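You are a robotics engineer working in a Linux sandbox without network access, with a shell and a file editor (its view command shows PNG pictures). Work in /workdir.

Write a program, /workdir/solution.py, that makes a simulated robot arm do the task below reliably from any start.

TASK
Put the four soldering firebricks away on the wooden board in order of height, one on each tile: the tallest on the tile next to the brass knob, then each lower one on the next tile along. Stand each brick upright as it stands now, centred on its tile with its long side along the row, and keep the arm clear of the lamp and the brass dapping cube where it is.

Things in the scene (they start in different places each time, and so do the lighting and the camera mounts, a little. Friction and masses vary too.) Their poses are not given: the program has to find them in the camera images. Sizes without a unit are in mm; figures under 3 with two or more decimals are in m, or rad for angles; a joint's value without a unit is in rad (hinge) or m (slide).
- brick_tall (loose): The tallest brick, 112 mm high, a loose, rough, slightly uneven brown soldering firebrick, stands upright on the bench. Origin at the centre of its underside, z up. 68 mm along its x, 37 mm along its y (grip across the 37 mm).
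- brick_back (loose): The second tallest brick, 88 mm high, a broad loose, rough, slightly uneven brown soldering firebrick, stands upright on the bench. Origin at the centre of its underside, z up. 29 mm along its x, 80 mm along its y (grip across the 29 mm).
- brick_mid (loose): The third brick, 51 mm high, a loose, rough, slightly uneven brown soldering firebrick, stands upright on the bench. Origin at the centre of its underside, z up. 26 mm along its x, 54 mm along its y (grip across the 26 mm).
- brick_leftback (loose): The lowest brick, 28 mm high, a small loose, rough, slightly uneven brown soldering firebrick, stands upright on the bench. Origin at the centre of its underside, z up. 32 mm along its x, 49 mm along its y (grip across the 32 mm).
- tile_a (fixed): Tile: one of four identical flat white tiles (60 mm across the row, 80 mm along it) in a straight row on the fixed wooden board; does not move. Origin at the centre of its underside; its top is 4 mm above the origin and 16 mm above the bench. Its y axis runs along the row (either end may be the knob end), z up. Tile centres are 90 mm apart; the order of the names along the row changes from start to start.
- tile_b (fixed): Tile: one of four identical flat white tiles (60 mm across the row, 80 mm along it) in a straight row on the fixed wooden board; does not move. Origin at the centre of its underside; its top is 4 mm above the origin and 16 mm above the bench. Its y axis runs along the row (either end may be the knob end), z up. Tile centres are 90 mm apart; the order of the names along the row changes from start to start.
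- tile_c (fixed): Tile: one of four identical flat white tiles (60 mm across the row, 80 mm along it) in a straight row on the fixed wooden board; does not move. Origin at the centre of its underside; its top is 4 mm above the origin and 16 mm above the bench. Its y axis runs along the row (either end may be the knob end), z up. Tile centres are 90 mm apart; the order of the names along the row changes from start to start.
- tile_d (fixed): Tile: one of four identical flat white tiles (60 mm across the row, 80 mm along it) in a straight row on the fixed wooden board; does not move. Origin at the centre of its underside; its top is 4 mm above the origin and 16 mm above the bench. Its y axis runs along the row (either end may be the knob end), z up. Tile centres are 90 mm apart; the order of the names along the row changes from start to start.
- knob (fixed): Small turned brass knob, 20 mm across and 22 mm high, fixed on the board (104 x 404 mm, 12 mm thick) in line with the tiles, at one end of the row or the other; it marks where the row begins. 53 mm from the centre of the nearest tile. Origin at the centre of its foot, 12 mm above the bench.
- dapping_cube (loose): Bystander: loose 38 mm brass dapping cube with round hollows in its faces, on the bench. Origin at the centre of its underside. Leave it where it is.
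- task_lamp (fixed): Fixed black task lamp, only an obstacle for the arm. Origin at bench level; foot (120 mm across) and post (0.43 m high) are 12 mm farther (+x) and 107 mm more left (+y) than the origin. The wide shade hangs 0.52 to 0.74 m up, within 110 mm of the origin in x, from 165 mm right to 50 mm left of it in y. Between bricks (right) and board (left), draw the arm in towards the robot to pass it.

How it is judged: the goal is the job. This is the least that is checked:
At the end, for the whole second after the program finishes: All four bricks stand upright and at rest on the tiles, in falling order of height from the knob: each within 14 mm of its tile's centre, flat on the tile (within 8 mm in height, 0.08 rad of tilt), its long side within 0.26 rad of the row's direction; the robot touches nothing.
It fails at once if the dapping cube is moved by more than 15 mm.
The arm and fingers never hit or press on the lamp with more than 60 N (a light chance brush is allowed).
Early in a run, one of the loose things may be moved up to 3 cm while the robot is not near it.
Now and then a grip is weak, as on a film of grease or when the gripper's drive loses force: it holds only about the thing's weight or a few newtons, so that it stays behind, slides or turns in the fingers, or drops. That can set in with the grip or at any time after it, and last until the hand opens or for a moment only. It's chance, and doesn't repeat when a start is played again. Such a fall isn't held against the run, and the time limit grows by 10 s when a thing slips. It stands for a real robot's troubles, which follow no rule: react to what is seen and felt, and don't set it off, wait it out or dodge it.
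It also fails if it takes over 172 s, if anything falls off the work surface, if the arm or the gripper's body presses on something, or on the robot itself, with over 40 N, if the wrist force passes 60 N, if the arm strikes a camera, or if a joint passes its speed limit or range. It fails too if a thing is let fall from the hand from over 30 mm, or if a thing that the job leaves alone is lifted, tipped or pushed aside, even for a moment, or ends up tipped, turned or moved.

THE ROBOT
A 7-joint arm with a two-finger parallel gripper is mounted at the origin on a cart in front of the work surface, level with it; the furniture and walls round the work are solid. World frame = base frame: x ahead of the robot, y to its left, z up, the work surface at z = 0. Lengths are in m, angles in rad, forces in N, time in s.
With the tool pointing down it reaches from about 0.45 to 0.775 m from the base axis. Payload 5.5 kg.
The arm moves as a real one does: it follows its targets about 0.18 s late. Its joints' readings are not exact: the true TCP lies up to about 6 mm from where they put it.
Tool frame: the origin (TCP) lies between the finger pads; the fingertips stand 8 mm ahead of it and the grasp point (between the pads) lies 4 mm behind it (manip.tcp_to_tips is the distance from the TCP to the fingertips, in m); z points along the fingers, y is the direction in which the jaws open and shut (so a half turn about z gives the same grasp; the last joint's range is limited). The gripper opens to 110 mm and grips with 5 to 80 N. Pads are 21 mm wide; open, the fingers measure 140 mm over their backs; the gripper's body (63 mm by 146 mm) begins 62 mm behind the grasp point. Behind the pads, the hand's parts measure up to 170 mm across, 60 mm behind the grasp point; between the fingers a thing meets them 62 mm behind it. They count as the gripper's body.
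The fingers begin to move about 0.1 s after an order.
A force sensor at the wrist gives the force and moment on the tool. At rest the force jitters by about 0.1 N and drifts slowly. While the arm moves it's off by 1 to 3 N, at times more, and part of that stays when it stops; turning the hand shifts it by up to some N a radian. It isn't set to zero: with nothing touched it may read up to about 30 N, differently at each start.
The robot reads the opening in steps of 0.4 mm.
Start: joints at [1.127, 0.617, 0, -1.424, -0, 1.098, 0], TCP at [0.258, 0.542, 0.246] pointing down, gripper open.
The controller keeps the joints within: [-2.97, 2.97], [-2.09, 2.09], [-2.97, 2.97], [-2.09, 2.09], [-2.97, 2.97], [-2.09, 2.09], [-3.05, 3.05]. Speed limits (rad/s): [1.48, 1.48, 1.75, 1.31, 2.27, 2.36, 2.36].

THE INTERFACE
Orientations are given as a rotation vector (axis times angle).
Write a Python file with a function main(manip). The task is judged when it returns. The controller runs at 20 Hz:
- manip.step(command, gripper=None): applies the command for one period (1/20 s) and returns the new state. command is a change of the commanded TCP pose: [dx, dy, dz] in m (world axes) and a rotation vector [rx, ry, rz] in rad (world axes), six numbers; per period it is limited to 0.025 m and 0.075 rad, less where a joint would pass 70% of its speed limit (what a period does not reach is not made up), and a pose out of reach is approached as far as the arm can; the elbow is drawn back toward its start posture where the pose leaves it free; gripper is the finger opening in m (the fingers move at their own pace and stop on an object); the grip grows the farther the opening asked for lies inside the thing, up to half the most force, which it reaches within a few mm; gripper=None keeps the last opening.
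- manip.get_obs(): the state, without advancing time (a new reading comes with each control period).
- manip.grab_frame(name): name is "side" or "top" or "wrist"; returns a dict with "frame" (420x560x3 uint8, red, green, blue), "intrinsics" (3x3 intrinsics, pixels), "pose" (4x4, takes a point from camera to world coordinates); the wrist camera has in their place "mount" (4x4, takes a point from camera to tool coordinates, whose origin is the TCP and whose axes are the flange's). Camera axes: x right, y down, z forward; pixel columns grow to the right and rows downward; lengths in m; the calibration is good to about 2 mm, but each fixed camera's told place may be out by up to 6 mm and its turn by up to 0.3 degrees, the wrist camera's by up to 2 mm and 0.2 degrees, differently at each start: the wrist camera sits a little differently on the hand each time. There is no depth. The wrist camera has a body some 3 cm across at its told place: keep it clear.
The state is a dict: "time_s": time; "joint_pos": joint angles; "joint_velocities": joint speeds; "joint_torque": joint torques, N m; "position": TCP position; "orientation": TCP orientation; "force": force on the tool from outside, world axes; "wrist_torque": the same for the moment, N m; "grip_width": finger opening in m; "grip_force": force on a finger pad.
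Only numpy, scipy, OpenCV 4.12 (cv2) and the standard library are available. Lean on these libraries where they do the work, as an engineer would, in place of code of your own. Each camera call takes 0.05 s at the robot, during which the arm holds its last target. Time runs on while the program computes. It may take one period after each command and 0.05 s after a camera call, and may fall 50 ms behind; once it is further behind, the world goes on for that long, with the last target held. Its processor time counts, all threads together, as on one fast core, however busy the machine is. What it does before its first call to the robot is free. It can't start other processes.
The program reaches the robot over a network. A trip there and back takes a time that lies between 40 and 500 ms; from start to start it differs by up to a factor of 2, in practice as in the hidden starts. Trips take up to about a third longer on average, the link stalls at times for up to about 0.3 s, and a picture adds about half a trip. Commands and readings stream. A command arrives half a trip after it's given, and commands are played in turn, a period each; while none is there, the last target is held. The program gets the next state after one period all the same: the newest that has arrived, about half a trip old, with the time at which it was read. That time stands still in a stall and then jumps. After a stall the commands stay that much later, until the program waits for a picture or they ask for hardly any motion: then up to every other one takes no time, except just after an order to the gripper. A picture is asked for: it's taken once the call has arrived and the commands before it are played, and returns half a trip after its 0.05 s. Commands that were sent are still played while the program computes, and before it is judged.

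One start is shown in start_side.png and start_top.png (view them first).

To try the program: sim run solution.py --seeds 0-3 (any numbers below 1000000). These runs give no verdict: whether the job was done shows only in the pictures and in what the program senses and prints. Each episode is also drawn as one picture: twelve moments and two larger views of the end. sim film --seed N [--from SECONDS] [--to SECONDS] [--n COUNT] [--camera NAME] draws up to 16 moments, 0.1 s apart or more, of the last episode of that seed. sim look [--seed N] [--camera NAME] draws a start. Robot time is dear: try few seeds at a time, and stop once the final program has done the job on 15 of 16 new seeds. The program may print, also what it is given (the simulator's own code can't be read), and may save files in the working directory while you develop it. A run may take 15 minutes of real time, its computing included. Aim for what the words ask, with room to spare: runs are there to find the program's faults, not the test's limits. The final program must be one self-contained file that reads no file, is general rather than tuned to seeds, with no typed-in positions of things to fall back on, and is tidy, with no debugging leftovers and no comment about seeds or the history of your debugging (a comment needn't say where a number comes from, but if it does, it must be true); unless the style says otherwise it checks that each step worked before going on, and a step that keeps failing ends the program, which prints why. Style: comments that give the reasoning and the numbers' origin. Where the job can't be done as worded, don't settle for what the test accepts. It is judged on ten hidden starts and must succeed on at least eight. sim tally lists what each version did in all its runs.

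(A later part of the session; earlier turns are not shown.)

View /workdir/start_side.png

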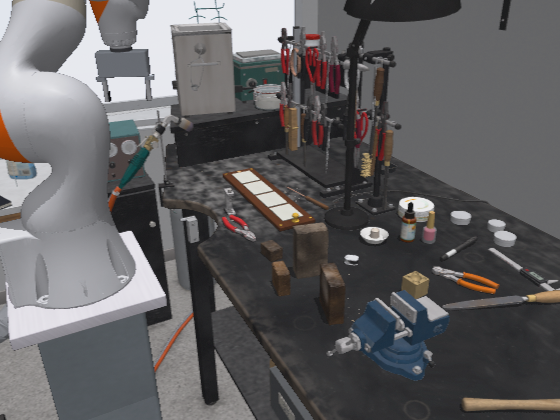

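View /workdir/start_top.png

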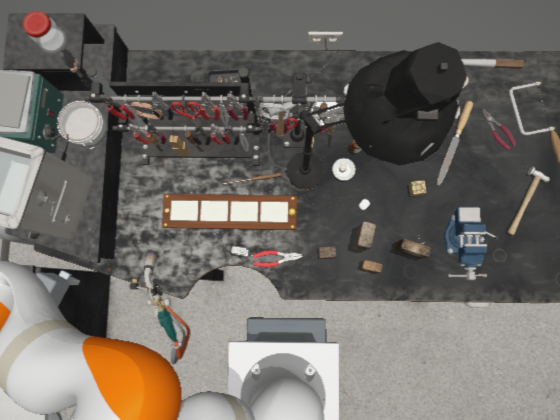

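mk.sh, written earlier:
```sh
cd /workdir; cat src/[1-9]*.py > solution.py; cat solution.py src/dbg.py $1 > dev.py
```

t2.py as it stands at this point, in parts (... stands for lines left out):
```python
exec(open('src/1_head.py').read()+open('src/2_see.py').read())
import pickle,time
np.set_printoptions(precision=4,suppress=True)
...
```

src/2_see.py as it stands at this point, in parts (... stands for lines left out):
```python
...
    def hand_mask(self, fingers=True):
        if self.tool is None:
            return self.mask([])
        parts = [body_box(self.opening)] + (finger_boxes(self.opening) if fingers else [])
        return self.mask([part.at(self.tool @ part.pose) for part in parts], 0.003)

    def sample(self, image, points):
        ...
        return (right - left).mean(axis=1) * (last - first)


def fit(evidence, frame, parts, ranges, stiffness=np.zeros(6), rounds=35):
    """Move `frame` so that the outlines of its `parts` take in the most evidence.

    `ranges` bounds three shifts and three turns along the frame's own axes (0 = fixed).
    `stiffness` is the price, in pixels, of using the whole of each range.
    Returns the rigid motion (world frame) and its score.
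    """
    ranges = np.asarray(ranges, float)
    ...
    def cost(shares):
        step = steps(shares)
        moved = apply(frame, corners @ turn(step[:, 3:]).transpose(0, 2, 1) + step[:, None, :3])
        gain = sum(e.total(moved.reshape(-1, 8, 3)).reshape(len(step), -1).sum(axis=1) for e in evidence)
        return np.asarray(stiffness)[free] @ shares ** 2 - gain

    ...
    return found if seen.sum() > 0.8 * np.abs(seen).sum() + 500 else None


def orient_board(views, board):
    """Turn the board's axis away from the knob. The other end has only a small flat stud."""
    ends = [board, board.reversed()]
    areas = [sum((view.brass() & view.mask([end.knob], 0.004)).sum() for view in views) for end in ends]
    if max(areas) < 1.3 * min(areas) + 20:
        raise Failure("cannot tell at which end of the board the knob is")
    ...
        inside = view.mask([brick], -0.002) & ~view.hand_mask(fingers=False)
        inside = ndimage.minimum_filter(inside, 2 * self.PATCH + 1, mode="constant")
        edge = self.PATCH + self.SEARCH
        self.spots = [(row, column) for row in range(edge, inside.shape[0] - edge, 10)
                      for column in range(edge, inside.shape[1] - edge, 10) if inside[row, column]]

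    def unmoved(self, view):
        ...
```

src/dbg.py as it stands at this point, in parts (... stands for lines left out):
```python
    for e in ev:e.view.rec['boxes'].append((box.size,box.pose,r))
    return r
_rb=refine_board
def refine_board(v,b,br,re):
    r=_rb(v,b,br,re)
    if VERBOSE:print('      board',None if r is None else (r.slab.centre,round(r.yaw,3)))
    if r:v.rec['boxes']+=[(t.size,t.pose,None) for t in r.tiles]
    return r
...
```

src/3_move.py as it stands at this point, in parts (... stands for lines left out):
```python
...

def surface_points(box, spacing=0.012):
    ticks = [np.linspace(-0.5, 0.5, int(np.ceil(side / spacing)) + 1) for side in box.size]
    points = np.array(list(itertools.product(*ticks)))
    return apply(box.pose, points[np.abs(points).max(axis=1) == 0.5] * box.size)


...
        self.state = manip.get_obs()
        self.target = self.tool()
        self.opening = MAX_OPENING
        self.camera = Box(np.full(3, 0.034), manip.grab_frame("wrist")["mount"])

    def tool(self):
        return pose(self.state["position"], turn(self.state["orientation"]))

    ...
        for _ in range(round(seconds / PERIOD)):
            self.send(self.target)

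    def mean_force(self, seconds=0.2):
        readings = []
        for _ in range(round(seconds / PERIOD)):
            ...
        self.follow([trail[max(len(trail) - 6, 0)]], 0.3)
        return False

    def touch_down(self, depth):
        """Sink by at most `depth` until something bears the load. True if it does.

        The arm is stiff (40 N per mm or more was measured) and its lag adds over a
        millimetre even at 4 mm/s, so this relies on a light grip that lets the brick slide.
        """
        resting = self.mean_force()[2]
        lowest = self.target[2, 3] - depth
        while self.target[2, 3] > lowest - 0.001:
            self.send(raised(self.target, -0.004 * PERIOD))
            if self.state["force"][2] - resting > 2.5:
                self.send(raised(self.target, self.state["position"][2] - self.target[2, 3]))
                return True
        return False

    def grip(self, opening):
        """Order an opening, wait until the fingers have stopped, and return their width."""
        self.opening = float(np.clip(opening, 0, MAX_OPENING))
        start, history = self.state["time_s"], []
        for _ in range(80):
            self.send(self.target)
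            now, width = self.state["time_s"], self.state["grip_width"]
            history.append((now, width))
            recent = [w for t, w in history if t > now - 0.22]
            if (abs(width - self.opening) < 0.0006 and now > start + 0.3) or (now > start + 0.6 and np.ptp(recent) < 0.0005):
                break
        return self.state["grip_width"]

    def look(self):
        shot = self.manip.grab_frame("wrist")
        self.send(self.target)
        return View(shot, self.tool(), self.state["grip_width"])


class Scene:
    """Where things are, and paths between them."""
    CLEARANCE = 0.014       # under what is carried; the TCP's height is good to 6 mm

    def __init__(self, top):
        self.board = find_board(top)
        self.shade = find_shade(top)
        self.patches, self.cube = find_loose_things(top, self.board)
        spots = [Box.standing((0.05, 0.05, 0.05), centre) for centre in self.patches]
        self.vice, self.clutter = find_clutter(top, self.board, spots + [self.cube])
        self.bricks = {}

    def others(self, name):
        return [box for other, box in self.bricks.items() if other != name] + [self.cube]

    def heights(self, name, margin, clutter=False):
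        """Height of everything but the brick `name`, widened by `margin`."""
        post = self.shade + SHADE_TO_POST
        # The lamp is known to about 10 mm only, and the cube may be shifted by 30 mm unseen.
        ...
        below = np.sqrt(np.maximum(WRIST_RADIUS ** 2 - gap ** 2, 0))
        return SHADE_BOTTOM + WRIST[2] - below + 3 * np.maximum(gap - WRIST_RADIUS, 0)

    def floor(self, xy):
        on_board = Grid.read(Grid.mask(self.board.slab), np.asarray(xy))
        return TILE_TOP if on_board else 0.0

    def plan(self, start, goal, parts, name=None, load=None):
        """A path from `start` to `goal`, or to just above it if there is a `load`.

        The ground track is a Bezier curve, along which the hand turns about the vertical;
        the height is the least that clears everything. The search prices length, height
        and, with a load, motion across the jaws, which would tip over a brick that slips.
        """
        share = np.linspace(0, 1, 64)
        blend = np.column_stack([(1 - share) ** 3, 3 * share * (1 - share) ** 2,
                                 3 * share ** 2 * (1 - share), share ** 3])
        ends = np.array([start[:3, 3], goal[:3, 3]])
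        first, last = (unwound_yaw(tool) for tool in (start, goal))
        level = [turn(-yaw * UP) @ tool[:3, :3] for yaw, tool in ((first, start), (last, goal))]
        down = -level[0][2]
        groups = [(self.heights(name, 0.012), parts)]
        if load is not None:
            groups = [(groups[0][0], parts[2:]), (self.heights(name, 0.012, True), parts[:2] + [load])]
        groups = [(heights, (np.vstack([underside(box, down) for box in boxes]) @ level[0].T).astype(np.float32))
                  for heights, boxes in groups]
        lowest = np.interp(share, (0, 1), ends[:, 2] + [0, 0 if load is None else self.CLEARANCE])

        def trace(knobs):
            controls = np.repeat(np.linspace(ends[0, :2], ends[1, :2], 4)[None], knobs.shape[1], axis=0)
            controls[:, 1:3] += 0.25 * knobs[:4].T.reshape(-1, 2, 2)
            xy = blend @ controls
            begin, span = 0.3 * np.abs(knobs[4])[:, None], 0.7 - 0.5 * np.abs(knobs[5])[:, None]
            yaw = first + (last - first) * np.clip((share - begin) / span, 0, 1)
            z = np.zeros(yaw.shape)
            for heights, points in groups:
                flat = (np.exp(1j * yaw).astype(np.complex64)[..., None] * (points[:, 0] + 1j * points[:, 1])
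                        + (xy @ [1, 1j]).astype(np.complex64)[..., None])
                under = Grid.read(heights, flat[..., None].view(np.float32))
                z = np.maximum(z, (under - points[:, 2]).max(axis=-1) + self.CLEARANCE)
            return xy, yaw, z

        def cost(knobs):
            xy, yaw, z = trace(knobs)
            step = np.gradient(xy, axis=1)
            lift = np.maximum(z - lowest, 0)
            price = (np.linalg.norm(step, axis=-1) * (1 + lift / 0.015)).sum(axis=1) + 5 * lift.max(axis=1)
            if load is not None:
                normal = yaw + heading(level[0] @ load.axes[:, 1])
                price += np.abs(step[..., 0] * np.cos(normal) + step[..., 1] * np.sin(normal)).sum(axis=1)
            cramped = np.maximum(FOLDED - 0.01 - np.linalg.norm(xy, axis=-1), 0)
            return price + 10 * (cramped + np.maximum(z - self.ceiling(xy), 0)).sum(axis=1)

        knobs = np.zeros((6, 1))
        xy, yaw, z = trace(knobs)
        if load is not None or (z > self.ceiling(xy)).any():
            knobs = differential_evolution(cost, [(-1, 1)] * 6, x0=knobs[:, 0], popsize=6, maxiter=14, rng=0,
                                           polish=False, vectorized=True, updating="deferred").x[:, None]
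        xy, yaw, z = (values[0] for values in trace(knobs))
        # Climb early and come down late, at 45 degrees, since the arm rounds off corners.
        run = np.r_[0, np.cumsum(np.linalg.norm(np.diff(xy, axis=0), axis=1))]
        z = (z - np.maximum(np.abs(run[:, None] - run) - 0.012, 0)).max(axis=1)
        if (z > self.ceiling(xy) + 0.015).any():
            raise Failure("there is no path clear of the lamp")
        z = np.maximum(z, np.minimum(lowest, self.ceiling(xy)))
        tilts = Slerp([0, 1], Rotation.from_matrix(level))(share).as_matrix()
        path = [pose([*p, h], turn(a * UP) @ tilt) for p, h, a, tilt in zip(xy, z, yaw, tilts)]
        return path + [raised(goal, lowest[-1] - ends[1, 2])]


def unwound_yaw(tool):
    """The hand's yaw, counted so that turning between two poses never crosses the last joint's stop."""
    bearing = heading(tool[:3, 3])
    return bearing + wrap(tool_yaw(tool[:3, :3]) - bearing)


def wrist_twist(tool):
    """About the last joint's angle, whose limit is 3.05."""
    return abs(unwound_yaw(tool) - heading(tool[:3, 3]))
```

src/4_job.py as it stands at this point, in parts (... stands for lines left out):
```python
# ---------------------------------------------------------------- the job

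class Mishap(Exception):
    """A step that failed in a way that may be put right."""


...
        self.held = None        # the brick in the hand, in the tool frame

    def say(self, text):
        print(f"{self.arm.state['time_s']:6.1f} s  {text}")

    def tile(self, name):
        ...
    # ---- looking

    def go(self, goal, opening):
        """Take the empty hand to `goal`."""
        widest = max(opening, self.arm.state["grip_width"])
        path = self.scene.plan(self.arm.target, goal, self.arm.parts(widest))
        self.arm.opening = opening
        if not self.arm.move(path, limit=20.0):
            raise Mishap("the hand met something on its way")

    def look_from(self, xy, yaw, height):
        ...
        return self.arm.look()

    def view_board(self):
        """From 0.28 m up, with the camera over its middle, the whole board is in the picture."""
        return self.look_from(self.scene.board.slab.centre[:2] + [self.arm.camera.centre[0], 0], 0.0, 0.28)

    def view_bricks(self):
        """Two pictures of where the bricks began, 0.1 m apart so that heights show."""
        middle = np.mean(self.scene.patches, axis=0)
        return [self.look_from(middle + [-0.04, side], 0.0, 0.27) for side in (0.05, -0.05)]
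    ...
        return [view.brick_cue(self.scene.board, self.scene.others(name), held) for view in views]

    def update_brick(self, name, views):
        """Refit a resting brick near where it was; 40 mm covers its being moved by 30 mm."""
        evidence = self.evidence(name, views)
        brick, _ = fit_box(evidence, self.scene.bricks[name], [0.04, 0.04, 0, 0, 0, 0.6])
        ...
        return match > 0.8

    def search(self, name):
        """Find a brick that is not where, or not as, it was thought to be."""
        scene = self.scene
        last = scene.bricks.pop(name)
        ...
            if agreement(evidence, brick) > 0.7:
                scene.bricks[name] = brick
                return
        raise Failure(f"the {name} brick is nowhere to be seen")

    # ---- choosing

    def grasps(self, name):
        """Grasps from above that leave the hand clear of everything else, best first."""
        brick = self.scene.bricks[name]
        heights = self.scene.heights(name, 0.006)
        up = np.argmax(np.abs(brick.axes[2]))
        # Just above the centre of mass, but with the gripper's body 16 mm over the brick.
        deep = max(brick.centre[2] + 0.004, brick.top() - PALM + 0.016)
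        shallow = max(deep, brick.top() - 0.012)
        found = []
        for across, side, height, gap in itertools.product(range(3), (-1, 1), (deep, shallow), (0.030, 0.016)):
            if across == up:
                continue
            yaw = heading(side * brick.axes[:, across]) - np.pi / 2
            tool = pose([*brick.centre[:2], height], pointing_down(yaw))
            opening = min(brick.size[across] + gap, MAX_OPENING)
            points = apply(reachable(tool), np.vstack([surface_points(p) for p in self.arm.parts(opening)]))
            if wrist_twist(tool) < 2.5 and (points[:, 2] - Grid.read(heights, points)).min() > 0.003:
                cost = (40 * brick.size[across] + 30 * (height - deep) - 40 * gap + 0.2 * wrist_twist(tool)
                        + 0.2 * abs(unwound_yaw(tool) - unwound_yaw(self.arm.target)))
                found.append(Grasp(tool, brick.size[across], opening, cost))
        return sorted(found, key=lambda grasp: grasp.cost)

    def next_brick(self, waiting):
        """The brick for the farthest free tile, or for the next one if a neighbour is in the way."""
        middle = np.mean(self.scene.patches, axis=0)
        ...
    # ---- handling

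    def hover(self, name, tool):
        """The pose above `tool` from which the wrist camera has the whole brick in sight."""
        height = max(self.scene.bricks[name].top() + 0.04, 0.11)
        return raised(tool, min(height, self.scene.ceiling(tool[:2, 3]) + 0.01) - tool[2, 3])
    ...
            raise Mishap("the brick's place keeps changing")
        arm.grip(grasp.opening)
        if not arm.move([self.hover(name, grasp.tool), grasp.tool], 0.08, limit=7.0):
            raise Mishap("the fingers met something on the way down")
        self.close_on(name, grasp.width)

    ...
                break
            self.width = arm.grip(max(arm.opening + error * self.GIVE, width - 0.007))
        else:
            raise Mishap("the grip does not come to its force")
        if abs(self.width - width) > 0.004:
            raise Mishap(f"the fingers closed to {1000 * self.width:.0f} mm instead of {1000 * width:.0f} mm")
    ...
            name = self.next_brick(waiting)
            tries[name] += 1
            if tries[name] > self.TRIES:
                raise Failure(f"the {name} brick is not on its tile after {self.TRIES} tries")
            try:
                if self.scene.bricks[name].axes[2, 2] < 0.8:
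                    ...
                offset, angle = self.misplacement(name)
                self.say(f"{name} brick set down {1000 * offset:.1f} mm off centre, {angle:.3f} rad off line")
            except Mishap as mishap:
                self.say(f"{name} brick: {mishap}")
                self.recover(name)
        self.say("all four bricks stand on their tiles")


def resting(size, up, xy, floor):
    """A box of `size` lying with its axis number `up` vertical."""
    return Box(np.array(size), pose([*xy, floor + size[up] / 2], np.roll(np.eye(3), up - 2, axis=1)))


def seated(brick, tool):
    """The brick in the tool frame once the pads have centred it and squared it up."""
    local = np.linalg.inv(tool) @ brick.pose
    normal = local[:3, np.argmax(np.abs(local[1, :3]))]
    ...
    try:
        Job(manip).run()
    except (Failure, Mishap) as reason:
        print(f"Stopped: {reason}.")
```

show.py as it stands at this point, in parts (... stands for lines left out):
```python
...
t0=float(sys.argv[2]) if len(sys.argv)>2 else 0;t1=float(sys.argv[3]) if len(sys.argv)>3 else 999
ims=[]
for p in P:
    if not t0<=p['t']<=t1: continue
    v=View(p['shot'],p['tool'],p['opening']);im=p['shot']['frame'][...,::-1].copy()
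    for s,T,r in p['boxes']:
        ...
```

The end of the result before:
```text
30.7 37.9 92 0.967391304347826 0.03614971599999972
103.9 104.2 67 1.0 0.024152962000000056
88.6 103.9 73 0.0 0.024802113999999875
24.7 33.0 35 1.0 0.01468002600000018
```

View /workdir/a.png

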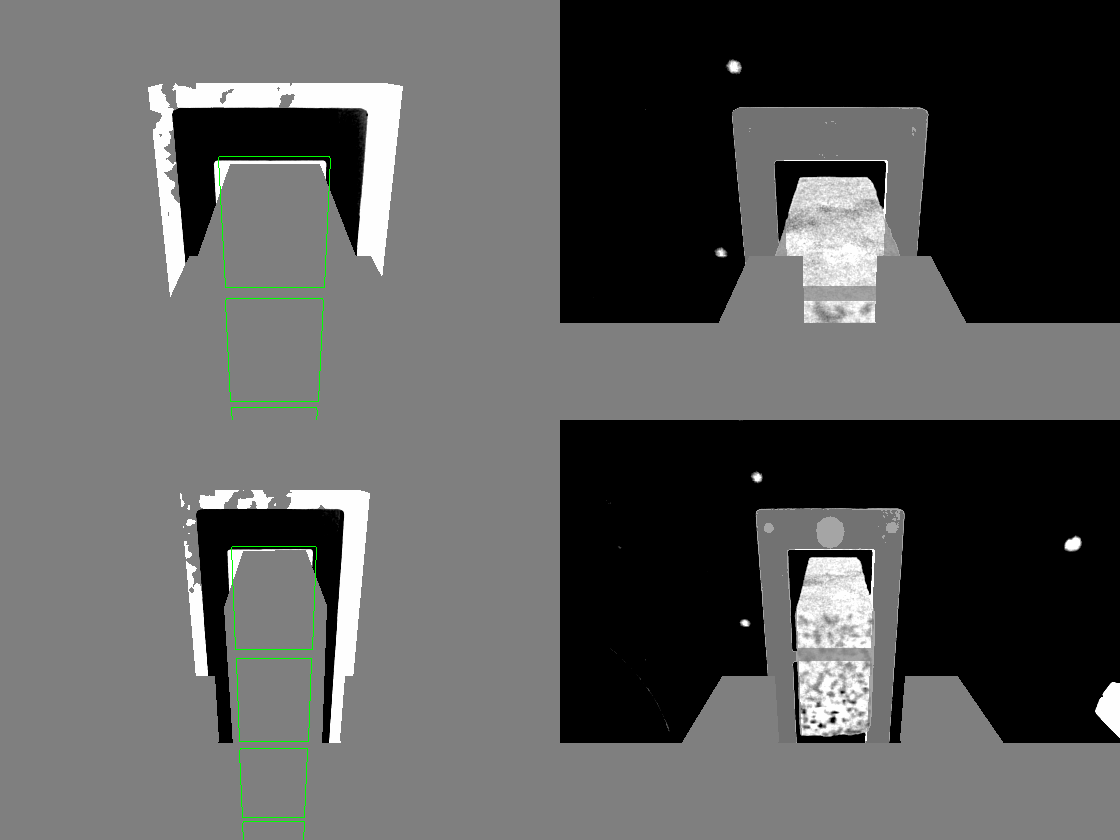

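```bash
cd /workdir; python3 - <<'E'
s=open('src/2_see.py').read()
s=s.replace('''        parts = [body_box(self.opening)] + (finger_boxes(self.opening) if fingers else [])
        return self.mask([part.at(self.tool @ part.pose) for part in parts], 0.003)''','''        body = block((-0.032, 0.032), (-0.085, 0.085), (-0.12, -0.076))     # as far as it shows
        parts = [body] + (finger_boxes(self.opening) if fingers else [])
        return self.mask([part.at(self.tool @ part.pose) for part in parts])''')
s=s.replace("rounds=35):\n    \"\"\"Move","rounds=35, signs=(1,)):\n    \"\"\"Move")
s=s.replace("reshape(len(step), -1).sum(axis=1) for e in evidence)","reshape(len(step), -1) @ signs for e in evidence)")
s=s.replace('''    Returns the rigid motion''','''    `signs` has -1 for a part that is a hole. Returns the rigid motion''')
a=s.index('def refine_board');b=s.index('def orient_board')
s=s[:a]+'''def refine_board(view, board, bricks, ranges):
    """Fit the wood's outline, with the white tiles as holes in it. None if it does not fit."""
    cue = np.clip((view.warm - 0.3) / 0.12, -1, 1)
    cue[view.hand_mask() | view.mask(bricks, 0.003)] = 0
    motion, _ = fit([Evidence(view, cue)], board.slab.pose, [board.slab] + board.tiles, ranges,
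                    np.full(6, 30), rounds=45, signs=(1, -1, -1, -1, -1))
    found = Board(motion @ board.slab.pose)
    wood = cue[view.mask([found.slab]) & ~view.mask(found.tiles)]
    return found if wood.sum() > 0.7 * np.abs(wood).sum() + 1000 else None


'''+s[b:]
s=s.replace("range(edge, inside.shape[0] - edge, 10)","range(edge, inside.shape[0] - edge, 12)").replace("range(edge, inside.shape[1] - edge, 10)","range(edge, inside.shape[1] - edge, 12)")
s+='''def top_face(view, brick, border):
    """The speckle on the brick's own top face, as if seen square on, at 0.5 mm a pixel."""
    ticks = [np.arange(-side / 2 - border, side / 2 + border, 0.0005) for side in brick.size[:2]]
    points = apply(brick.pose, np.dstack(np.meshgrid(*ticks, [brick.size[2] / 2], indexing="ij")))
    return texture(cv2.GaussianBlur(np.nan_to_num(view.sample(view.grey, points)), (0, 0), 1.2))


def likeness(view, brick, speckle):
    """Best correlation of a remembered `speckle` with the face now taken for the top."""
    face = top_face(view, brick, 0.004)
    return max(cv2.matchTemplate(face, np.rot90(speckle, k).copy(), cv2.TM_CCOEFF_NORMED).max() for k in (0, 2))


'''
open('src/2_see.py','w').write(s)

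s=open('src/3_move.py').read()
a=s.index('    def touch_down');b=s.index('    def look')
s=s[:a]+'''    def touch_down(self, depth):
        """Sink by at most `depth` until something bears the load. True if it does.

        The arm is stiff, over 20 N per mm in trials, and too late to stop in time. So the
        target is never more than 1 mm below the last reading, which bounds the force.
        """
        resting = self.mean_force()[2]
        lowest = self.target[2, 3] - depth
        deadline = self.state["time_s"] + 2 + depth / 0.002
        while self.state["position"][2] > lowest + 0.0005 and self.state["time_s"] < deadline:
            height = max(self.state["position"][2] - 0.001, lowest)
            self.send(raised(self.target, height - self.target[2, 3]))
            if self.state["force"][2] - resting > 2.5:
                self.send(raised(self.target, self.state["position"][2] - self.target[2, 3]))
                return True
        return False

    def grip(self, opening):
        """Order an opening, wait until the fingers have stopped, and return their width."""
        self.opening = float(np.clip(opening, 0, MAX_OPENING))
        start, history = self.state["time_s"], []
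        for _ in range(80):
            self.send(self.target)
            now, width = self.state["time_s"], self.state["grip_width"]
            history.append((now, width))
            recent = [w for t, w in history if t > now - 0.22]
            if abs(width - self.opening) < 0.0008 or (now > start + 0.6 and np.ptp(recent) < 0.0005):
                break
        return self.state["grip_width"]

    def ease_grip(self, force):
        """Trim the opening until the pads press with `force`. False if they will not.

        The measured gain is about 35 N per mm. A twelfth of the error is corrected in each
        period, since the answer takes some six periods to come back.
        """
        width, steady = self.state["grip_width"], 0
        self.opening = max(self.opening, width - 0.0007)
        for _ in range(70):
            stamp = self.state["time_s"]
            self.send(self.target)
            if self.state["time_s"] > stamp:
                error = self.state["grip_force"] - force
                steady = steady + 1 if abs(error) < 3.0 else 0
                if steady == 5:
                    return True
                if not steady:
                    self.opening = max(self.opening + error / 35e3 / 12, width - 0.0015)
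        return False

'''+s[b:]
s=s.replace("def mean_force(self, seconds=0.2)","def mean_force(self, seconds=0.15)")
a=s.index('    def hold');b=s.index('    def mean_force')
s=s[:a]+s[b:]
s=s.replace('''    def floor(self, xy):''','''    def support(self, name, brick):
        """The height of the highest thing under `brick`."""
        return Grid.read(self.heights(name, 0.0), surface_points(brick)).max()

    def floor(self, xy):''')
s=s.replace('''        lowest = np.interp''','''        if load is not None:
            ground = self.heights(name, 0.0, True)
            feet = load.centre + np.array(list(itertools.product((-0.5, 0, 0.5), (-0.4, -0.2, 0, 0.2, 0.4), [0]))
                                          )[:, [1, 0, 2]] * load.size @ load.axes.T
        lowest = np.interp''',1) if False else s
open('src/3_move.py','w').write(s)

s=open('src/3_move.py').read()
a=s.index('    def plan(');b=s.index('def unwound_yaw')
s=s[:a]+'''    def plan(self, start, goal, parts, name=None, load=None):
        """A path from `start` to `goal`, or to just above it if there is a `load`.

        The ground track is a Bezier curve, along which the hand turns about the vertical;
        the height is the least that clears everything. The search prices length and height
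        and, with a load, what would tip over a brick that slips: motion across the jaws,
        and an edge or the knob underneath. Also returns which poses have even ground below.
        """
        share = np.linspace(0, 1, 64)
        blend = np.column_stack([(1 - share) ** 3, 3 * share * (1 - share) ** 2,
                                 3 * share ** 2 * (1 - share), share ** 3])
        ends = np.array([start[:3, 3], goal[:3, 3]])
        first, last = unwound_yaw(start), unwound_yaw(goal)
        attitudes = [turn(-first * UP) @ start[:3, :3], turn(-last * UP) @ goal[:3, :3]]
        lowest = np.interp(share, (0, 1), ends[:, 2] + [0, 0 if load is None else self.CLEARANCE])

        def points_of(boxes):
            return np.vstack([underside(box, -attitudes[0][2]) for box in boxes]) @ attitudes[0].T

        # Only fingers and load are low enough to meet the clutter.
        layers = [(self.heights(name, 0.012), points_of(parts[2:])),
                  (self.heights(name, 0.012, True), points_of(parts[:2] + ([] if load is None else [load])))]
        ground = self.heights(name, 0.0, True)
        feet = footing(load.at(pose([0, 0, 0], attitudes[0]) @ load.pose)) if load is not None else np.zeros((9, 3))

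        def read(heights, points, xy, yaw):
            flat = np.exp(1j * yaw)[..., None] * (points[:, :2] @ [1, 1j]) + (xy @ [1, 1j])[..., None]
            return Grid.read(heights, flat[..., None].view(float))

        def trace(knobs):
            controls = np.repeat(np.linspace(ends[0, :2], ends[1, :2], 4)[None], knobs.shape[1], axis=0)
            controls[:, 1:3] += 0.25 * knobs[:4].T.reshape(-1, 2, 2)
            xy = blend @ controls
            begin, span = 0.3 * np.abs(knobs[4])[:, None], 0.7 - 0.5 * np.abs(knobs[5])[:, None]
            yaw = first + (last - first) * np.clip((share - begin) / span, 0, 1)
            z = np.max([(read(heights, points, xy, yaw) - points[:, 2]).max(axis=-1)
                        for heights, points in layers], axis=0) + self.CLEARANCE
            lines = read(ground, feet, xy, yaw).reshape(*yaw.shape, 3, -1).max(axis=-1)
            return xy, yaw, z, (np.ptp(lines, axis=-1) < 0.006) & (lines.max(axis=-1) < TILE_TOP + 0.008)

        def cost(knobs):
            xy, yaw, z, even = trace(knobs)
            step = np.gradient(xy, axis=1)
            lift = np.maximum(z - lowest, 0)
            price = np.linalg.norm(step, axis=-1) * (1 + lift / 0.02 + 4 * ~even)
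            if load is not None:
                price += np.abs(step[..., 1] * np.cos(yaw) - step[..., 0] * np.sin(yaw))
            cramped = np.maximum(FOLDED - 0.01 - np.linalg.norm(xy, axis=-1), 0)
            return (price + 10 * (cramped + np.maximum(z - self.ceiling(xy), 0))).sum(axis=1) + 5 * lift.max(axis=1)

        knobs = np.zeros((6, 1))
        xy, _, z, _ = trace(knobs)
        if load is not None or (z > self.ceiling(xy)).any():
            knobs = differential_evolution(cost, [(-1, 1)] * 6, x0=knobs[:, 0], popsize=6, maxiter=16, rng=0,
                                           polish=False, vectorized=True, updating="deferred").x[:, None]
        xy, yaw, z, even = (values[0] for values in trace(knobs))
        # Climb early and come down late, at 45 degrees, since the arm rounds off corners.
        run = np.r_[0, np.cumsum(np.linalg.norm(np.diff(xy, axis=0), axis=1))]
        z = (z - np.maximum(np.abs(run[:, None] - run) - 0.012, 0)).max(axis=1)
        if (z > self.ceiling(xy) + 0.015).any():
            raise Failure("there is no path clear of the lamp")
        z = np.maximum(z, np.minimum(lowest, self.ceiling(xy)))
        tilts = Slerp([0, 1], Rotation.from_matrix(attitudes))(share).as_matrix()
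        path = [pose([*p, h], turn(a * UP) @ tilt) for p, h, a, tilt in zip(xy, z, yaw, tilts)]
        return path + [raised(goal, lowest[-1] - ends[1, 2])], np.r_[even, True]


def footing(brick):
    """Points along the two long edges and the middle line of the face the brick would land on."""
    up = np.argmax(np.abs(brick.axes[2]))
    narrow, long = sorted(set(range(3)) - {up}, key=lambda axis: brick.size[axis])
    spans = brick.axes * brick.size
    return np.array([brick.centre + across * spans[:, narrow] + along * spans[:, long]
                     for across in (-0.5, 0, 0.5) for along in np.linspace(-0.5, 0.5, 5)])


'''+s[b:]
open('src/3_move.py','w').write(s)
E
cat > src/4_job.py <<'E'
# ---------------------------------------------------------------- the job

class Mishap(Exception):
    """A step that failed in a way that may be put right."""


@dataclass
class Grasp:
    tool: np.ndarray
    width: float        # of the brick between the pads
    opening: float      # of the fingers on the way down
    cost: float = 0.0


def resting(size, up, xy, floor):
    """A box of `size` lying with its axis number `up` vertical."""
    return Box(np.array(size), pose([*xy, floor + size[up] / 2], np.roll(np.eye(3), up - 2, axis=1)))


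def turned(box, rotvec):
    """The box turned about its own centre; `rotvec` is in world axes."""
    return box.at(pose(box.centre, turn(rotvec) @ box.axes))


def upright(brick):
    return brick.axes[2, 2] > 0.75


def seated(brick, tool):
    """The brick in the tool frame once the pads have centred it and squared it up."""
    local = np.linalg.inv(tool) @ brick.pose
    normal = local[:3, np.argmax(np.abs(local[1, :3]))]
    square = Rotation.align_vectors([0, np.sign(normal[1]), 0], normal)[0].as_matrix()
    return brick.at(pose(local[:3, 3] * [1, 0, 1], square @ local[:3, :3]))


def rising_axis(brick):
    """The level axis that a quarter turn should bring up: the top's, or any if that faces down."""
    return 0 if brick.axes[2, 2] < -0.75 else 2


def quarter_turn(brick):
    """A grasp and a path that tip a brick on the bench by 90 degrees about the jaw axis.

    The hand leans 45 degrees one way at the start and as much the other way at the end.
    """
    rising, up = rising_axis(brick), np.argmax(np.abs(brick.axes[2]))
    ahead = brick.axes[:, rising]
    hinge = np.cross(UP, ahead)
    half = brick.size / 2
    # Keep the gripper's body 16 mm off the brick's corner, and the TCP 20 mm above the
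    # bench at both ends, since a corner of the leaning fingertips is 14 mm below it.
    back = max(0.003, (half[rising] + half[up]) / 2 - (PALM - 0.016) / np.sqrt(2))
    position = brick.centre + max(back, 0.02 - half[rising]) * ahead + max(back, 0.02 - half[up]) * UP
    tool = pose(position, turn(hinge * np.pi / 4) @ pointing_down(heading(-ahead)))
    held = brick.at(np.linalg.inv(tool) @ brick.pose)
    path = [pose(position, turn(-hinge * angle) @ tool[:3, :3]) for angle in np.linspace(0, np.pi / 2, 10)]
    path = [raised(step, Scene.CLEARANCE - held.at(step @ held.pose).bottom()) for step in path]
    width = brick.size[3 - rising - up]
    return Grasp(tool, width, min(width + 0.026, MAX_OPENING)), path


class Job:
    # The heaviest brick weighed 2.7 N. A light grip holds that well, yet lets the brick
    # slide in the pads before a knock can load the wrist to its 60 N.
    GRIP = 12.0
    TRIES = 6       # picks per brick

    def __init__(self, manip):
        self.scene = Scene(View(manip.grab_frame("top")))
        self.arm = Arm(manip)
        self.held = None        # the brick in the hand, in the tool frame
        self.watch = None       # how it looked when it was gripped
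        self.speckles = {}      # each brick's top face as it first stood

    def say(self, text):
        print(f"{self.arm.state['time_s']:6.1f} s  {text}")

    def tile(self, name):
        return self.scene.board.tiles[list(BRICKS).index(name)]

    # ---- looking

    def go(self, goal, opening):
        """Take the empty hand to `goal`."""
        widest = max(opening, self.arm.state["grip_width"])
        path, _ = self.scene.plan(self.arm.target, goal, self.arm.parts(widest))
        self.arm.opening = opening
        if not self.arm.move(path, limit=20.0):
            raise Failure("the hand met something on its way")

    def look_from(self, xy, yaw, height):
        height = min(height, self.scene.ceiling(np.asarray(xy)))
        self.go(pose([*xy, height], pointing_down(yaw)), MAX_OPENING)
        return self.arm.look()

    def view_board(self):
        """From 0.28 m up, with the camera over its middle, the whole board is in the picture."""
        return self.look_from(self.scene.board.slab.centre[:2] + [self.arm.camera.centre[0], 0], 0.0, 0.28)

    def view_bricks(self):
        """Two pictures of where the bricks began, 0.1 m apart so that heights show."""
        middle = np.mean(self.scene.patches, axis=0)
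        return [self.look_from(middle + [-0.04, side], 0.0, 0.27) for side in (0.05, -0.05)]

    def update_board(self, view, whole=False):
        """A picture of part of the board may only shift it; its height and heading need all of it."""
        ranges = [0.025, 0.025, 0.01, 0, 0, 0.04] if whole else [0.008, 0.008, 0, 0, 0, 0]
        board = refine_board(view, self.scene.board, self.scene.bricks.values(), ranges)
        if board is not None:
            self.scene.board = board
        elif whole:
            raise Failure("the wrist camera does not show the board")

    def survey(self):
        scene = self.scene
        view = self.view_board()
        self.update_board(view, whole=True)
        scene.board = orient_board(view, scene.board)
        views = self.view_bricks()
        scene.bricks = dict(zip(BRICKS, identify(views, scene.board, scene.patches)))
        for name in BRICKS:
            if not (self.update_brick(name, views) or self.update_brick(name, views[1:])):
                self.search(name)

    def evidence(self, name, views, held=False):
        return [view.brick_cue(self.scene.board, self.scene.others(name), held) for view in views]

    def update_brick(self, name, views):
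        """Refit a resting brick near where it was; 40 mm covers its being moved by 30 mm."""
        evidence = self.evidence(name, views)
        brick, _ = fit_box(evidence, self.scene.bricks[name], [0.04, 0.04, 0, 0, 0, 0.6], np.full(6, 100))
        found = agreement(evidence, brick) > 0.8
        if found:
            self.scene.bricks[name] = brick
        return found

    def recognised(self, name, brick, views):
        """Whether the face taken for the brick's top shows the speckle remembered of it."""
        return name not in self.speckles or max(likeness(v, brick, self.speckles[name]) for v in views) > 0.45

    def search(self, name):
        """Find a brick that is not where, or not as, it was thought to be."""
        scene = self.scene
        last = scene.bricks[name]

        def views():
            yield self.look_from(last.centre[:2], unwound_yaw(self.arm.target), 0.22)
            yield from self.view_bricks()
            yield self.view_board()

        # Until it is found, keep the hand as high as if it stood anywhere near.
        scene.bricks[name] = Box.standing((0.1, 0.1, BRICKS[name][2]), last.centre, floor=TILE_TOP)
        for view in views():
            cue = np.nan_to_num(view.sample(self.evidence(name, [view])[0].cue, Grid.points(0.03)))
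            cue[scene.clutter > 0.05] = 0
            _, best, _, cell = cv2.minMaxLoc(cv2.blur(cue, (11, 11)))
            if best > 0.2 and self.examine(name, Grid.place(cell), view):
                return
        raise Failure(f"the {name} brick is nowhere to be seen")

    def examine(self, name, spot, first_view):
        """Work out how the brick near `spot` lies. False if there is none."""
        scene = self.scene
        # A second picture, from a right angle away, shows its height.
        twist = wrap(unwound_yaw(self.arm.target) - heading(spot))
        views = [first_view, self.look_from(spot, heading(spot) + twist - np.copysign(1.5, twist), 0.16)]
        evidence = self.evidence(name, views)
        trials = []
        for up in (2, 1, 0):
            brick, score = fit_box(evidence, resting(BRICKS[name], up, spot, scene.floor(spot)),
                                   [0.06, 0.06, 0.016, 0, 0, 1.7], [0, 0, 300, 0, 0, 0])
            # It may lean on the edge of the board or of a tile.
            leaning, better = fit_box(evidence, brick, [0.01, 0.01, 0.01, 0.45, 0.45, 0.2], rounds=45)
            crooked = better > 1.02 * score and scene.support(name, leaning) > 0
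            trials.append((better, leaning) if crooked else (score, brick))
        best, likeliest = max(trials, key=lambda trial: trial[0])
        if agreement(evidence, likeliest) < 0.7:
            return False
        scene.bricks[name] = likeliest
        # The outline cannot tell top from bottom, nor sides within 4 mm of each other.
        close = [brick for score, brick in trials if score > 0.93 * best]
        if upright(close[0]) and self.recognised(name, close[0], views):
            scene.bricks[name] = close[0]
            return True
        ends = [turned(brick, flip * UP) for brick in close if not upright(brick) for flip in (0, np.pi)]
        scores = []
        for brick in sorted(ends, key=lambda end: -end.axes[:2, 2] @ spot):
            view = self.view_top_of(brick)
            scores.append((0.0 if view is None else likeness(view, brick, self.speckles[name]), brick))
            if scores[-1][0] > 0.45:
                scene.bricks[name] = brick
                return True
        if upright(likeliest):
            scene.bricks[name] = turned(likeliest, np.pi * likeliest.axes[:, 0])
        else:
            scene.bricks[name] = max(scores, key=lambda score: score[0])[1]
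        return True

    def view_top_of(self, brick):
        """A slanting picture of the top face of a brick that lies on its side, if within reach."""
        ahead = brick.axes[:, 2]
        face = brick.centre + ahead * brick.size[2] / 2
        for distance, aside in itertools.product((0.16, 0.12, 0.09), (0.0, 0.6, -0.6)):
            yaw = heading(ahead) + aside
            tool = pose([0, 0, 0.11], pointing_down(yaw))
            tool[:2, 3] = (face + distance * ahead - tool[:3, :3] @ self.arm.camera.centre)[:2]
            if wrist_twist(tool) < 2.6 and np.linalg.norm(tool[:2, 3]) > 0.37 and self.room(None, [tool], MAX_OPENING):
                return self.look_from(tool[:2, 3], yaw, tool[2, 3])
        return None

    # ---- choosing

    def room(self, name, tools, opening, heights=None):
        """Whether the hand is clear of everything but the brick `name` in all these poses."""
        heights = self.scene.heights(name, 0.006) if heights is None else heights
        points = np.vstack([apply(reachable(tool), self.arm.surface(opening)) for tool in tools])
        return (points[:, 2] - Grid.read(heights, points)).min() > 0.003

    def grasps(self, name):
        """Grasps from above that leave the hand clear of everything else, best first."""
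        brick = self.scene.bricks[name]
        heights = self.scene.heights(name, 0.006)
        up = np.argmax(np.abs(brick.axes[2]))
        # Just above the centre of mass, but with the gripper's body 16 mm over the brick.
        deep = max(brick.centre[2] + 0.004, brick.top() - PALM + 0.016)
        shallow = max(deep, brick.top() - 0.012)
        found = []
        for across, side, height, gap in itertools.product(range(3), (-1, 1), (deep, shallow), (0.030, 0.016)):
            width = brick.size[across]
            span = width + 2 * abs(brick.axes[2, across]) * (brick.top() - height)     # more if it leans
            tool = pose([*brick.centre[:2], height], pointing_down(heading(side * brick.axes[:, across]) - np.pi / 2))
            if (across != up and span + gap < MAX_OPENING + 0.001 and wrist_twist(tool) < 2.5
                    and self.room(name, [tool], span + gap, heights)):
                cost = (40 * width + 30 * (height - deep) - 40 * gap + 0.2 * wrist_twist(tool)
                        + 0.2 * abs(unwound_yaw(tool) - unwound_yaw(self.arm.target)))
                found.append(Grasp(tool, width, min(span + gap, MAX_OPENING), cost))
        return sorted(found, key=lambda grasp: grasp.cost)

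    def on_tile(self, name):
        """The two poses, half a turn apart, in which the brick stands on its tile."""
        return [Box.standing(BRICKS[name], self.tile(name).centre, self.scene.board.yaw + flip, TILE_TOP)
                for flip in (0, np.pi)]

    def turning_places(self, name):
        """Poses on the bare bench, near where the bricks began, with room to tip this one up.

        The hand must lean sideways as seen from the base: inwards the elbow cannot fold
        enough, and outwards the lamp is in the way.
        """
        scene, brick = self.scene, self.scene.bricks[name]
        heights, ground = scene.heights(name, 0.012), scene.heights(name, 0.025, True)
        flat = brick.axes @ Rotation.align_vectors(np.round(brick.axes[2] / np.abs(brick.axes[2]).max() * 0.51),
                                                   brick.axes[2])[0].as_matrix().T
        flat = Box(brick.size, pose([0, 0, 0], flat))
        middle = np.mean(scene.patches, axis=0)
        offsets = itertools.product(np.arange(0, 0.1, 0.025), np.arange(-0.08, 0.13, 0.025))
        places = []
        for side in (-1, 1):
            for xy in sorted(middle + list(itertools.tee(offsets)[0]) if False else [], key=np.linalg.norm):
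                pass
        return places

    def next_step(self, waiting):
        """A brick and the poses it may go to. The farthest free tile comes first, if there is room."""
        middle = np.mean(self.scene.patches, axis=0)
        for name in sorted(waiting, key=lambda n: -np.linalg.norm(self.tile(n).centre[:2] - middle)):
            if not upright(self.scene.bricks[name]):
                goals = self.turning_places(name)
            else:
                goals = self.on_tile(name)
                goals = goals if self.scene.support(name, goals[0]) < TILE_TOP + 0.01 else []
            if goals and self.grasps(name):
                return name, goals
        raise Failure("the hand has no room to move any of the bricks")

    def tool_for(self, goals):
        """The hand's pose that puts the held brick in one of the `goals`, with the least turning."""
        return min((goal.pose @ np.linalg.inv(self.held.pose) for goal in goals),
                   key=lambda tool: abs(unwound_yaw(tool) - unwound_yaw(self.arm.target))
                   + 10 * max(wrist_twist(tool) - 2.3, 0))

    # ---- handling

    def hover(self, name, tool):
        """The pose above `tool` from which the wrist camera has the whole brick in sight."""
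        height = max(self.scene.bricks[name].top() + 0.04, 0.11)
        return raised(tool, min(height, self.scene.ceiling(tool[:2, 3]) + 0.01) - tool[2, 3])

    def pick(self, name):
        arm, scene = self.arm, self.scene
        # Look from just above the grasp, and again if that changes it much.
        for looks in range(4):
            grasp = next(iter(self.grasps(name)), None)
            if grasp is None:
                raise Mishap("the hand has no room at it")
            if (looks and np.linalg.norm(grasp.tool[:2, 3] - arm.target[:2, 3]) < 0.015
                    and abs(unwound_yaw(grasp.tool) - unwound_yaw(arm.target)) < 0.3):
                break
            self.go(self.hover(name, grasp.tool), max(grasp.opening, 0.075))
            view = arm.look()
            for other, brick in scene.bricks.items():
                if other != name and view.shows(brick):
                    self.update_brick(other, [view])
            if not self.update_brick(name, [view]):
                raise Mishap("it is not where it was")
        else:
            raise Mishap("its place keeps changing")
        self.speckles.setdefault(name, top_face(view, scene.bricks[name], -0.003))
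        arm.grip(grasp.opening)
        if not arm.move([self.hover(name, grasp.tool), grasp.tool], 0.08, limit=7.0):
            raise Mishap("the fingers met something on the way down")
        self.close_on(name, grasp.width)

    def close_on(self, name, width):
        """Close firmly, to seat the brick, then ease the grip and note how the brick looks."""
        arm = self.arm
        found = arm.grip(width - 0.008)
        if abs(found - width) > 0.005:
            raise Mishap(f"the fingers closed to {1000 * found:.0f} mm instead of {1000 * width:.0f} mm")
        if not arm.ease_grip(self.GRIP):
            raise Mishap("the grip does not come to its force")
        view = arm.look()
        self.held = seated(self.scene.bricks[name], view.tool)
        self.watch = SlipWatch(view, self.held.at(view.tool @ self.held.pose))

    def slipped(self, view):
        """In trials nearly all patches stood still under a firm grip, and none after a slip."""
        return self.watch.unmoved(view) < 0.3

    def carry(self, name, path, even=None, spin=0.8):
        """Follow `path`, watching the grip force and wrist force, and the brick every 0.6 s."""
        arm = self.arm
        force, due = arm.state["force"].copy(), arm.state["time_s"] + 0.6

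        def slipping(state):
            nonlocal due
            if state["grip_force"] < 0.4 * self.GRIP or np.linalg.norm(state["force"] - force) > 7.0:
                return True
            if state["time_s"] < due:
                return False
            slipped = self.slipped(arm.look())
            due = arm.state["time_s"] + 0.6
            return slipped

        if not arm.follow(path, 0.12, spin, slipping):
            self.rescue(name, path, even)
            raise Mishap("it slipped or met something")

    def find_in_hand(self, name):
        """Where the brick is between the fingers, to about 5 mm, or None if it has left them."""
        view = self.arm.look()
        expected = self.held.at(view.tool @ self.held.pose)
        self.scene.bricks[name] = expected
        if self.arm.state["grip_force"] < 0.3 and self.arm.grip(self.arm.opening - 0.004) < self.arm.opening + 0.001:
            return None
        # Between flat pads it can only slide along them and swing about the jaw axis.
        brick, _ = fit_box(self.evidence(name, [view], held=True), expected, [0.04, 0.003, 0.05, 0, 0.7, 0],
                           [1000, 20, 1000, 0, 1000, 0], axes=view.tool[:3, :3])
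        self.scene.bricks[name] = brick
        return brick

    def rescue(self, name, path=(), even=None):
        """Stop, and lower a slipping brick on to even ground if it still hangs in the fingers."""
        arm, scene = self.arm, self.scene
        arm.follow([arm.tool()], 0.3)
        brick = self.find_in_hand(name)
        if brick is None or brick.bottom() < scene.support(name, brick) + 0.004:
            return
        if even is not None:
            points = np.array(path)[:, :3, 3]
            distances = np.linalg.norm(points - arm.target[:3, 3], axis=1)
            here, there = np.argmin(distances), np.argmin(distances + ~even)
            if there != here:
                sag = max(self.held.at(arm.target @ self.held.pose).bottom() - brick.bottom(), 0)
                arm.move([raised(path[i], sag) for i in np.linspace(here, there, 12).round().astype(int)], 0.12)
                brick = self.find_in_hand(name)
                if brick is None:
                    return
        # The fingers go no lower than they would have with the brick as it was gripped.
        support = scene.support(name, brick)
        gap = min(brick.bottom(), self.held.at(arm.target @ self.held.pose).bottom()) - support
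        if gap < 0.005 or arm.move([raised(arm.target, 0.005 - gap)], 0.04, limit=4.0):
            arm.touch_down(min(gap, 0.005) + 0.002)

    def set_down(self, name, goals):
        """Lower the held brick from just above one of the `goals`, let go, and draw the hand up."""
        arm = self.arm
        if not arm.follow([raised(self.tool_for(goals), 0.004)], 0.05):
            raise Mishap("it met something on the way down")
        if not arm.touch_down(0.010):
            raise Mishap("it was not felt to touch down")
        self.scene.bricks[name] = min(goals, key=lambda goal: np.abs(goal.pose - arm.target @ self.held.pose).sum())
        self.let_go(name)

    def let_go(self, name):
        arm = self.arm
        self.held = None
        arm.grip(arm.state["grip_width"] + 0.022)
        if not arm.move([self.hover(name, arm.target)], 0.12):
            raise Failure("the hand caught on something as it rose")

    def transfer(self, name, goals):
        """Pick the brick up, carry it over one of the `goals` and set it down there."""
        arm, scene = self.arm, self.scene
        self.pick(name)
        lifted = raised(arm.target, scene.CLEARANCE)
        path, even = scene.plan(lifted, self.tool_for(goals), arm.parts(arm.opening), name, self.held)
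        self.carry(name, [lifted])
        self.check_hold(name)
        self.carry(name, path, even)
        view = self.check_hold(name)
        if upright(scene.bricks[name]):
            # Brick and board are now in one close picture, so the camera's errors cancel.
            self.update_board(view)
            goals = self.on_tile(name)
        self.set_down(name, goals)
        view = arm.look()
        self.update_board(view)
        if not self.update_brick(name, [view]):
            raise Mishap("it is not as it was set down")

    def check_hold(self, name):
        view = self.arm.look()
        if self.slipped(view):
            self.rescue(name)
            raise Mishap("it slid in the fingers")
        self.scene.bricks[name] = self.held.at(view.tool @ self.held.pose)
        return view

    def tip_up(self, name):
        """Give a fallen brick, lying at one of its turning places, a quarter turn."""
        arm, scene = self.arm, self.scene
        grasp, path = quarter_turn(scene.bricks[name])
        above = raised(grasp.tool, 0.145 - grasp.tool[2, 3])    # over any brick, under the shade
        self.go(pose(above[:3, 3], pointing_down(tool_yaw(above[:3, :3]))), grasp.opening)
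        arm.follow([above], spin=0.5)
        if not arm.move([raised(grasp.tool, 0.003)], 0.08, limit=7.0) or arm.touch_down(0.003):
            raise Mishap("the fingers met something on the way down")
        self.close_on(name, grasp.width)
        self.carry(name, path, spin=0.5)
        self.check_hold(name)
        landing = self.held.at(path[-1] @ self.held.pose)
        self.set_down(name, [landing.at(raised(landing.pose, -landing.bottom()))])
        self.straighten()
        if not self.update_brick(name, [arm.look()]):
            raise Mishap("it is not as it was set down")

    def straighten(self):
        """Bring a leaning hand back to the vertical, above the bricks."""
        arm = self.arm
        if arm.target[2, 2] > -0.98:
            above = raised(arm.target, max(0.145 - arm.target[2, 3], 0))
            arm.follow([above, pose(above[:3, 3], pointing_down(tool_yaw(above[:3, :3])))], spin=0.5)

    def recover(self, name):
        """Let go, and find the brick again; most often it stands where it left the hand."""
        scene = self.scene
        self.let_go(name)
        self.straighten()
        brick = scene.bricks[name]
        if upright(brick):
            floor = scene.floor(brick.centre)
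            scene.bricks[name] = Box.standing(brick.size, brick.centre, heading(brick.axes[:, 0]), floor)
            views = [self.arm.look()]
            if (self.update_brick(name, views) and self.recognised(name, scene.bricks[name], views)
                    and scene.support(name, scene.bricks[name]) < floor + 0.006):
                return
        self.search(name)

    # ---- checking

    def in_place(self, name, offset_limit, angle_limit):
        brick = self.scene.bricks[name]
        offset = np.linalg.norm(brick.centre[:2] - self.tile(name).centre[:2])
        angle = abs(wrap(heading(brick.axes[:, 0]) - self.scene.board.yaw, np.pi))
        self.say(f"{name} brick: {1000 * offset:.1f} mm off its tile's centre, {angle:.2f} rad off the row")
        return offset < offset_limit and angle < angle_limit and brick.axes[2, 2] > 0.99

    def inspect(self):
        """Look at the finished row as a whole, and return the bricks that are out of place."""
        view = self.view_board()
        self.update_board(view, whole=True)
        for name in [name for name in BRICKS if not self.update_brick(name, [view])]:
            self.search(name)
        # This picture is from farther away than those taken at each set-down, so less exact.
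        return [name for name in BRICKS if not self.in_place(name, 0.010, 0.18)]

    def run(self):
        self.survey()
        waiting, tries = list(BRICKS), dict.fromkeys(BRICKS, 0)
        while waiting:
            name, goals = self.next_step(waiting)
            tries[name] += 1
            if tries[name] > self.TRIES:
                raise Failure(f"the {name} brick is not on its tile after {self.TRIES} tries")
            try:
                self.transfer(name, goals)
                if not upright(self.scene.bricks[name]):
                    self.say(f"{name} brick: fallen over, tipping it up")
                    self.tip_up(name)
                elif self.in_place(name, 0.007, 0.12):      # about half of what is allowed
                    waiting.remove(name)
            except Mishap as mishap:
                self.say(f"{name} brick: {mishap}")
                self.recover(name)
            waiting = waiting or self.inspect()
        self.say("all four bricks stand on their tiles")


def main(manip):
    try:
        Job(manip).run()
    except Failure as reason:
        print(f"Stopped: {reason}.")
E
python3 - <<'E'
s=open('/workdir/src/4_job.py').read()
a=s.index('        flat = brick.axes @ Rot');b=s.index('    def next_step')
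s=s[:a]+'''        up = np.argmax(np.abs(brick.axes[2]))
        flat = Rotation.align_vectors(UP, brick.axes[:, up] * np.sign(brick.axes[2, up]))[0].as_matrix() @ brick.axes
        offsets = itertools.product(np.arange(0.0, 0.11, 0.025), np.arange(-0.075, 0.13, 0.025))
        spots = np.mean(scene.patches, axis=0) + list(offsets)
        spots = sorted(spots[np.linalg.norm(spots, axis=1) > 0.47], key=lambda xy: np.linalg.norm(xy - brick.centre[:2]))

        def places(side):
            for xy, skew in itertools.product(spots, (0.0, 0.3)):
                yaw = heading(xy) + side * np.pi / 2 + skew - heading(flat[:, rising_axis(brick)])
                place = brick.at(pose([*xy, brick.size[up] / 2], turn(yaw * UP) @ flat))
                if Grid.read(ground, surface_points(place, 0.03)).max() == 0:
                    grasp, path = quarter_turn(place)
                    if self.room(name, [grasp.tool, raised(path[-1], -scene.CLEARANCE)] + path[::3],
                                 grasp.opening, heights):
                        yield place

        return [place for side in (-1, 1) for place in itertools.islice(places(side), 1)]

'''+s[b:]
s=s.replace('''        if not arm.follow([raised(self.tool_for(goals), 0.004)], 0.05):
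            raise Mishap("it met something on the way down")
        if not arm.touch_down(0.010):
            raise Mishap("it was not felt to touch down")
''','''        # A weakly held brick slides up the pads unfelt; the picture afterwards is the real check.
        if arm.move([raised(self.tool_for(goals), 0.004)], 0.05, limit=5.0):
            arm.touch_down(0.009)
''')
open('/workdir/src/4_job.py','w').write(s)
s=open('/workdir/src/2_see.py').read()
s=s.replace("def orient_board(views, board)","def orient_board(view, board)").replace("[sum((view.brass() & view.mask([end.knob], 0.004)).sum() for view in views) for end in ends]","[(view.brass() & view.mask([end.knob], 0.004)).sum() for end in ends]")
open('/workdir/src/2_see.py','w').write(s)
s=open('/workdir/src/3_move.py').read()
s=s.replace('''["mount"])
''','''["mount"])
        self.shell = np.vstack([surface_points(part) for part in self.parts(0.0)[3:]])
''')
s=s.replace('''    def send(''','''    def surface(self, opening):
        return np.vstack([self.shell] + [surface_points(part) for part in self.parts(opening)[:3]])

    def send(''')
s=s.replace('''    points = np.array(list(itertools.product(*ticks)))
''','''    points = np.stack(np.meshgrid(*ticks), axis=-1).reshape(-1, 3)
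''')
open('/workdir/src/3_move.py','w').write(s)
s=open('/workdir/src/dbg.py').read()
a=s.index('_ch=Job');b=s.index('class M')
s=s[:a]+'''_un=SlipWatch.unmoved
def _u(self,v):
    r=_un(self,v)
    if r<.7:print('      unmoved %.2f of %d at %.1f'%(r,len(self.spots),LOG[-1]['time_s']),LOG[-1]['grip_force'])
    else:PICS.remove(v.rec) if PICS[-1] is None else v.rec.update(skip=True)
    return r
SlipWatch.unmoved=_u
_lk=likeness
def likeness(v,b,sp):
    r=_lk(v,b,sp);print('      likeness %.2f'%r,b.axes[:,2]);v.rec['boxes'].append((b.size,b.pose,r));return r
_fh=Job.find_in_hand
def _f(self,name):
    r=_fh(self,name);print('      in hand',None if r is None else ((r.centre-(self.arm.tool()@self.held.pose)[:3,3])*1e3,r.axes[2],r.bottom()),LOG[-1]['position'],LOG[-1]['grip_force']);return r
Job.find_in_hand=_f
_ob=orient_board
def orient_board(view,board):
    print('      knob',[(view.brass() & view.mask([end.knob], 0.004)).sum() for end in (board,board.reversed())]);return _ob(view,board)
'''+s[b:]
s=s.replace("if VERBOSE:print('      board'","if r is None or re[2]:print('      board'")
open('/workdir/src/dbg.py','w').write(s)
E
sed -i "s/    if not t0<=p\['t'\]<=t1: continue/    if not t0<=p['t']<=t1 or (p.get('skip') and not p['boxes']): continue/" show.py
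sh mk.sh; sim run dev.py --seeds 0-2
```

```text
seed 0: ran (96.73 s, 2.58 s of it while the program computed)
  peaks (forces smoothed over 0.04 s; joint_speed as a share of its limit): {'wrist_N': 26.32, 'joint_speed': 0.47}
  printed:
          board (array([0.5228, 0.1531, 0.0072]), np.float64(1.464))
          knob [np.int64(491), np.int64(0)]
          touch True after 3.8 mm
      32.1 s  lowest brick: 3.1 mm off its tile's centre, 0.00 rad off the row
          touch True after 3.3 mm
      51.1 s  third brick: 1.3 mm off its tile's centre, 0.01 rad off the row
          touch True after 3.9 mm
      69.7 s  second brick: 3.3 mm off its tile's centre, 0.00 rad off the row
          touch True after 3.7 mm
      92.0 s  tall brick: 1.1 mm off its tile's centre, 0.01 rad off the row
          board (array([0.5227, 0.1531, 0.0066]), np.float64(1.464))
      95.2 s  tall brick: 1.6 mm off its tile's centre, 0.00 rad off the row
      95.2 s  second brick: 4.2 mm off its tile's centre, 0.01 rad off the row
      95.2 s  third brick: 1.3 mm off its tile's centre, 0.00 rad off the row
      95.2 s  lowest brick: 3.8 mm off its tile's centre, 0.01 rad off the row
      95.2 s  all four bricks stand on their tiles
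    saved d/r_21599530.pkl
seed 1: ran (111.5 s, 3.48 s of it while the program computed)
  peaks (forces smoothed over 0.04 s; joint_speed as a share of its limit): {'wrist_N': 25.68, 'joint_speed': 0.4}
  printed:
          board (array([0.5187, 0.1918, 0.0061]), np.float64(1.649))
          knob [np.int64(119), np.int64(482)]
          touch True after 3.5 mm
      31.4 s  tall brick: 3.3 mm off its tile's centre, 0.01 rad off the row
          board None
          touch True after 4.3 mm
      55.1 s  second brick: 3.7 mm off its tile's centre, 0.00 rad off the row
      68.9 s  third brick: the grip does not come to its force
          likeness 0.85 [0. 0. 1.]
          touch True after 3.5 mm
      89.7 s  third brick: 2.7 mm off its tile's centre, 0.01 rad off the row
          touch True after 3.5 mm
     106.8 s  lowest brick: 2.0 mm off its tile's centre, 0.02 rad off the row
          board (array([0.519 , 0.1911, 0.006 ]), np.float64(-1.491))
     109.9 s  tall brick: 4.4 mm off its tile's centre, 0.02 rad off the row
     109.9 s  second brick: 3.9 mm off its tile's centre, 0.00 rad off the row
     109.9 s  third brick: 2.3 mm off its tile's centre, 0.01 rad off the row
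     109.9 s  lowest brick: 1.9 mm off its tile's centre, 0.01 rad off the row
     109.9 s  all four bricks stand on their tiles
    saved d/r_21600761.pkl
seed 2: ran (60.8 s, 2.64 s of it while the program computed)
  peaks (forces smoothed over 0.04 s; joint_speed as a share of its limit): {'wrist_N': 2.84, 'joint_speed': 0.38}
  printed:
          board (array([0.5112, 0.1534, 0.0064]), np.float64(1.477))
          knob [np.int64(494), np.int64(116)]
      11.4 s  lowest brick: it is not where it was
      19.8 s  lowest brick: it is not where it was
      28.2 s  lowest brick: it is not where it was
      36.9 s  lowest brick: it is not where it was
      45.5 s  lowest brick: it is not where it was
      53.7 s  lowest brick: it is not where it was
    Stopped: the lowest brick is not on its tile after 6 tries.
    saved d/r_21596890.pkl
seed 0 drawn, picture: /workdir/pics/film_11_0.png
seed 1 drawn, picture: /workdir/pics/film_11_1.png
seed 2 drawn, picture: /workdir/pics/film_11_2.png
3 run
```

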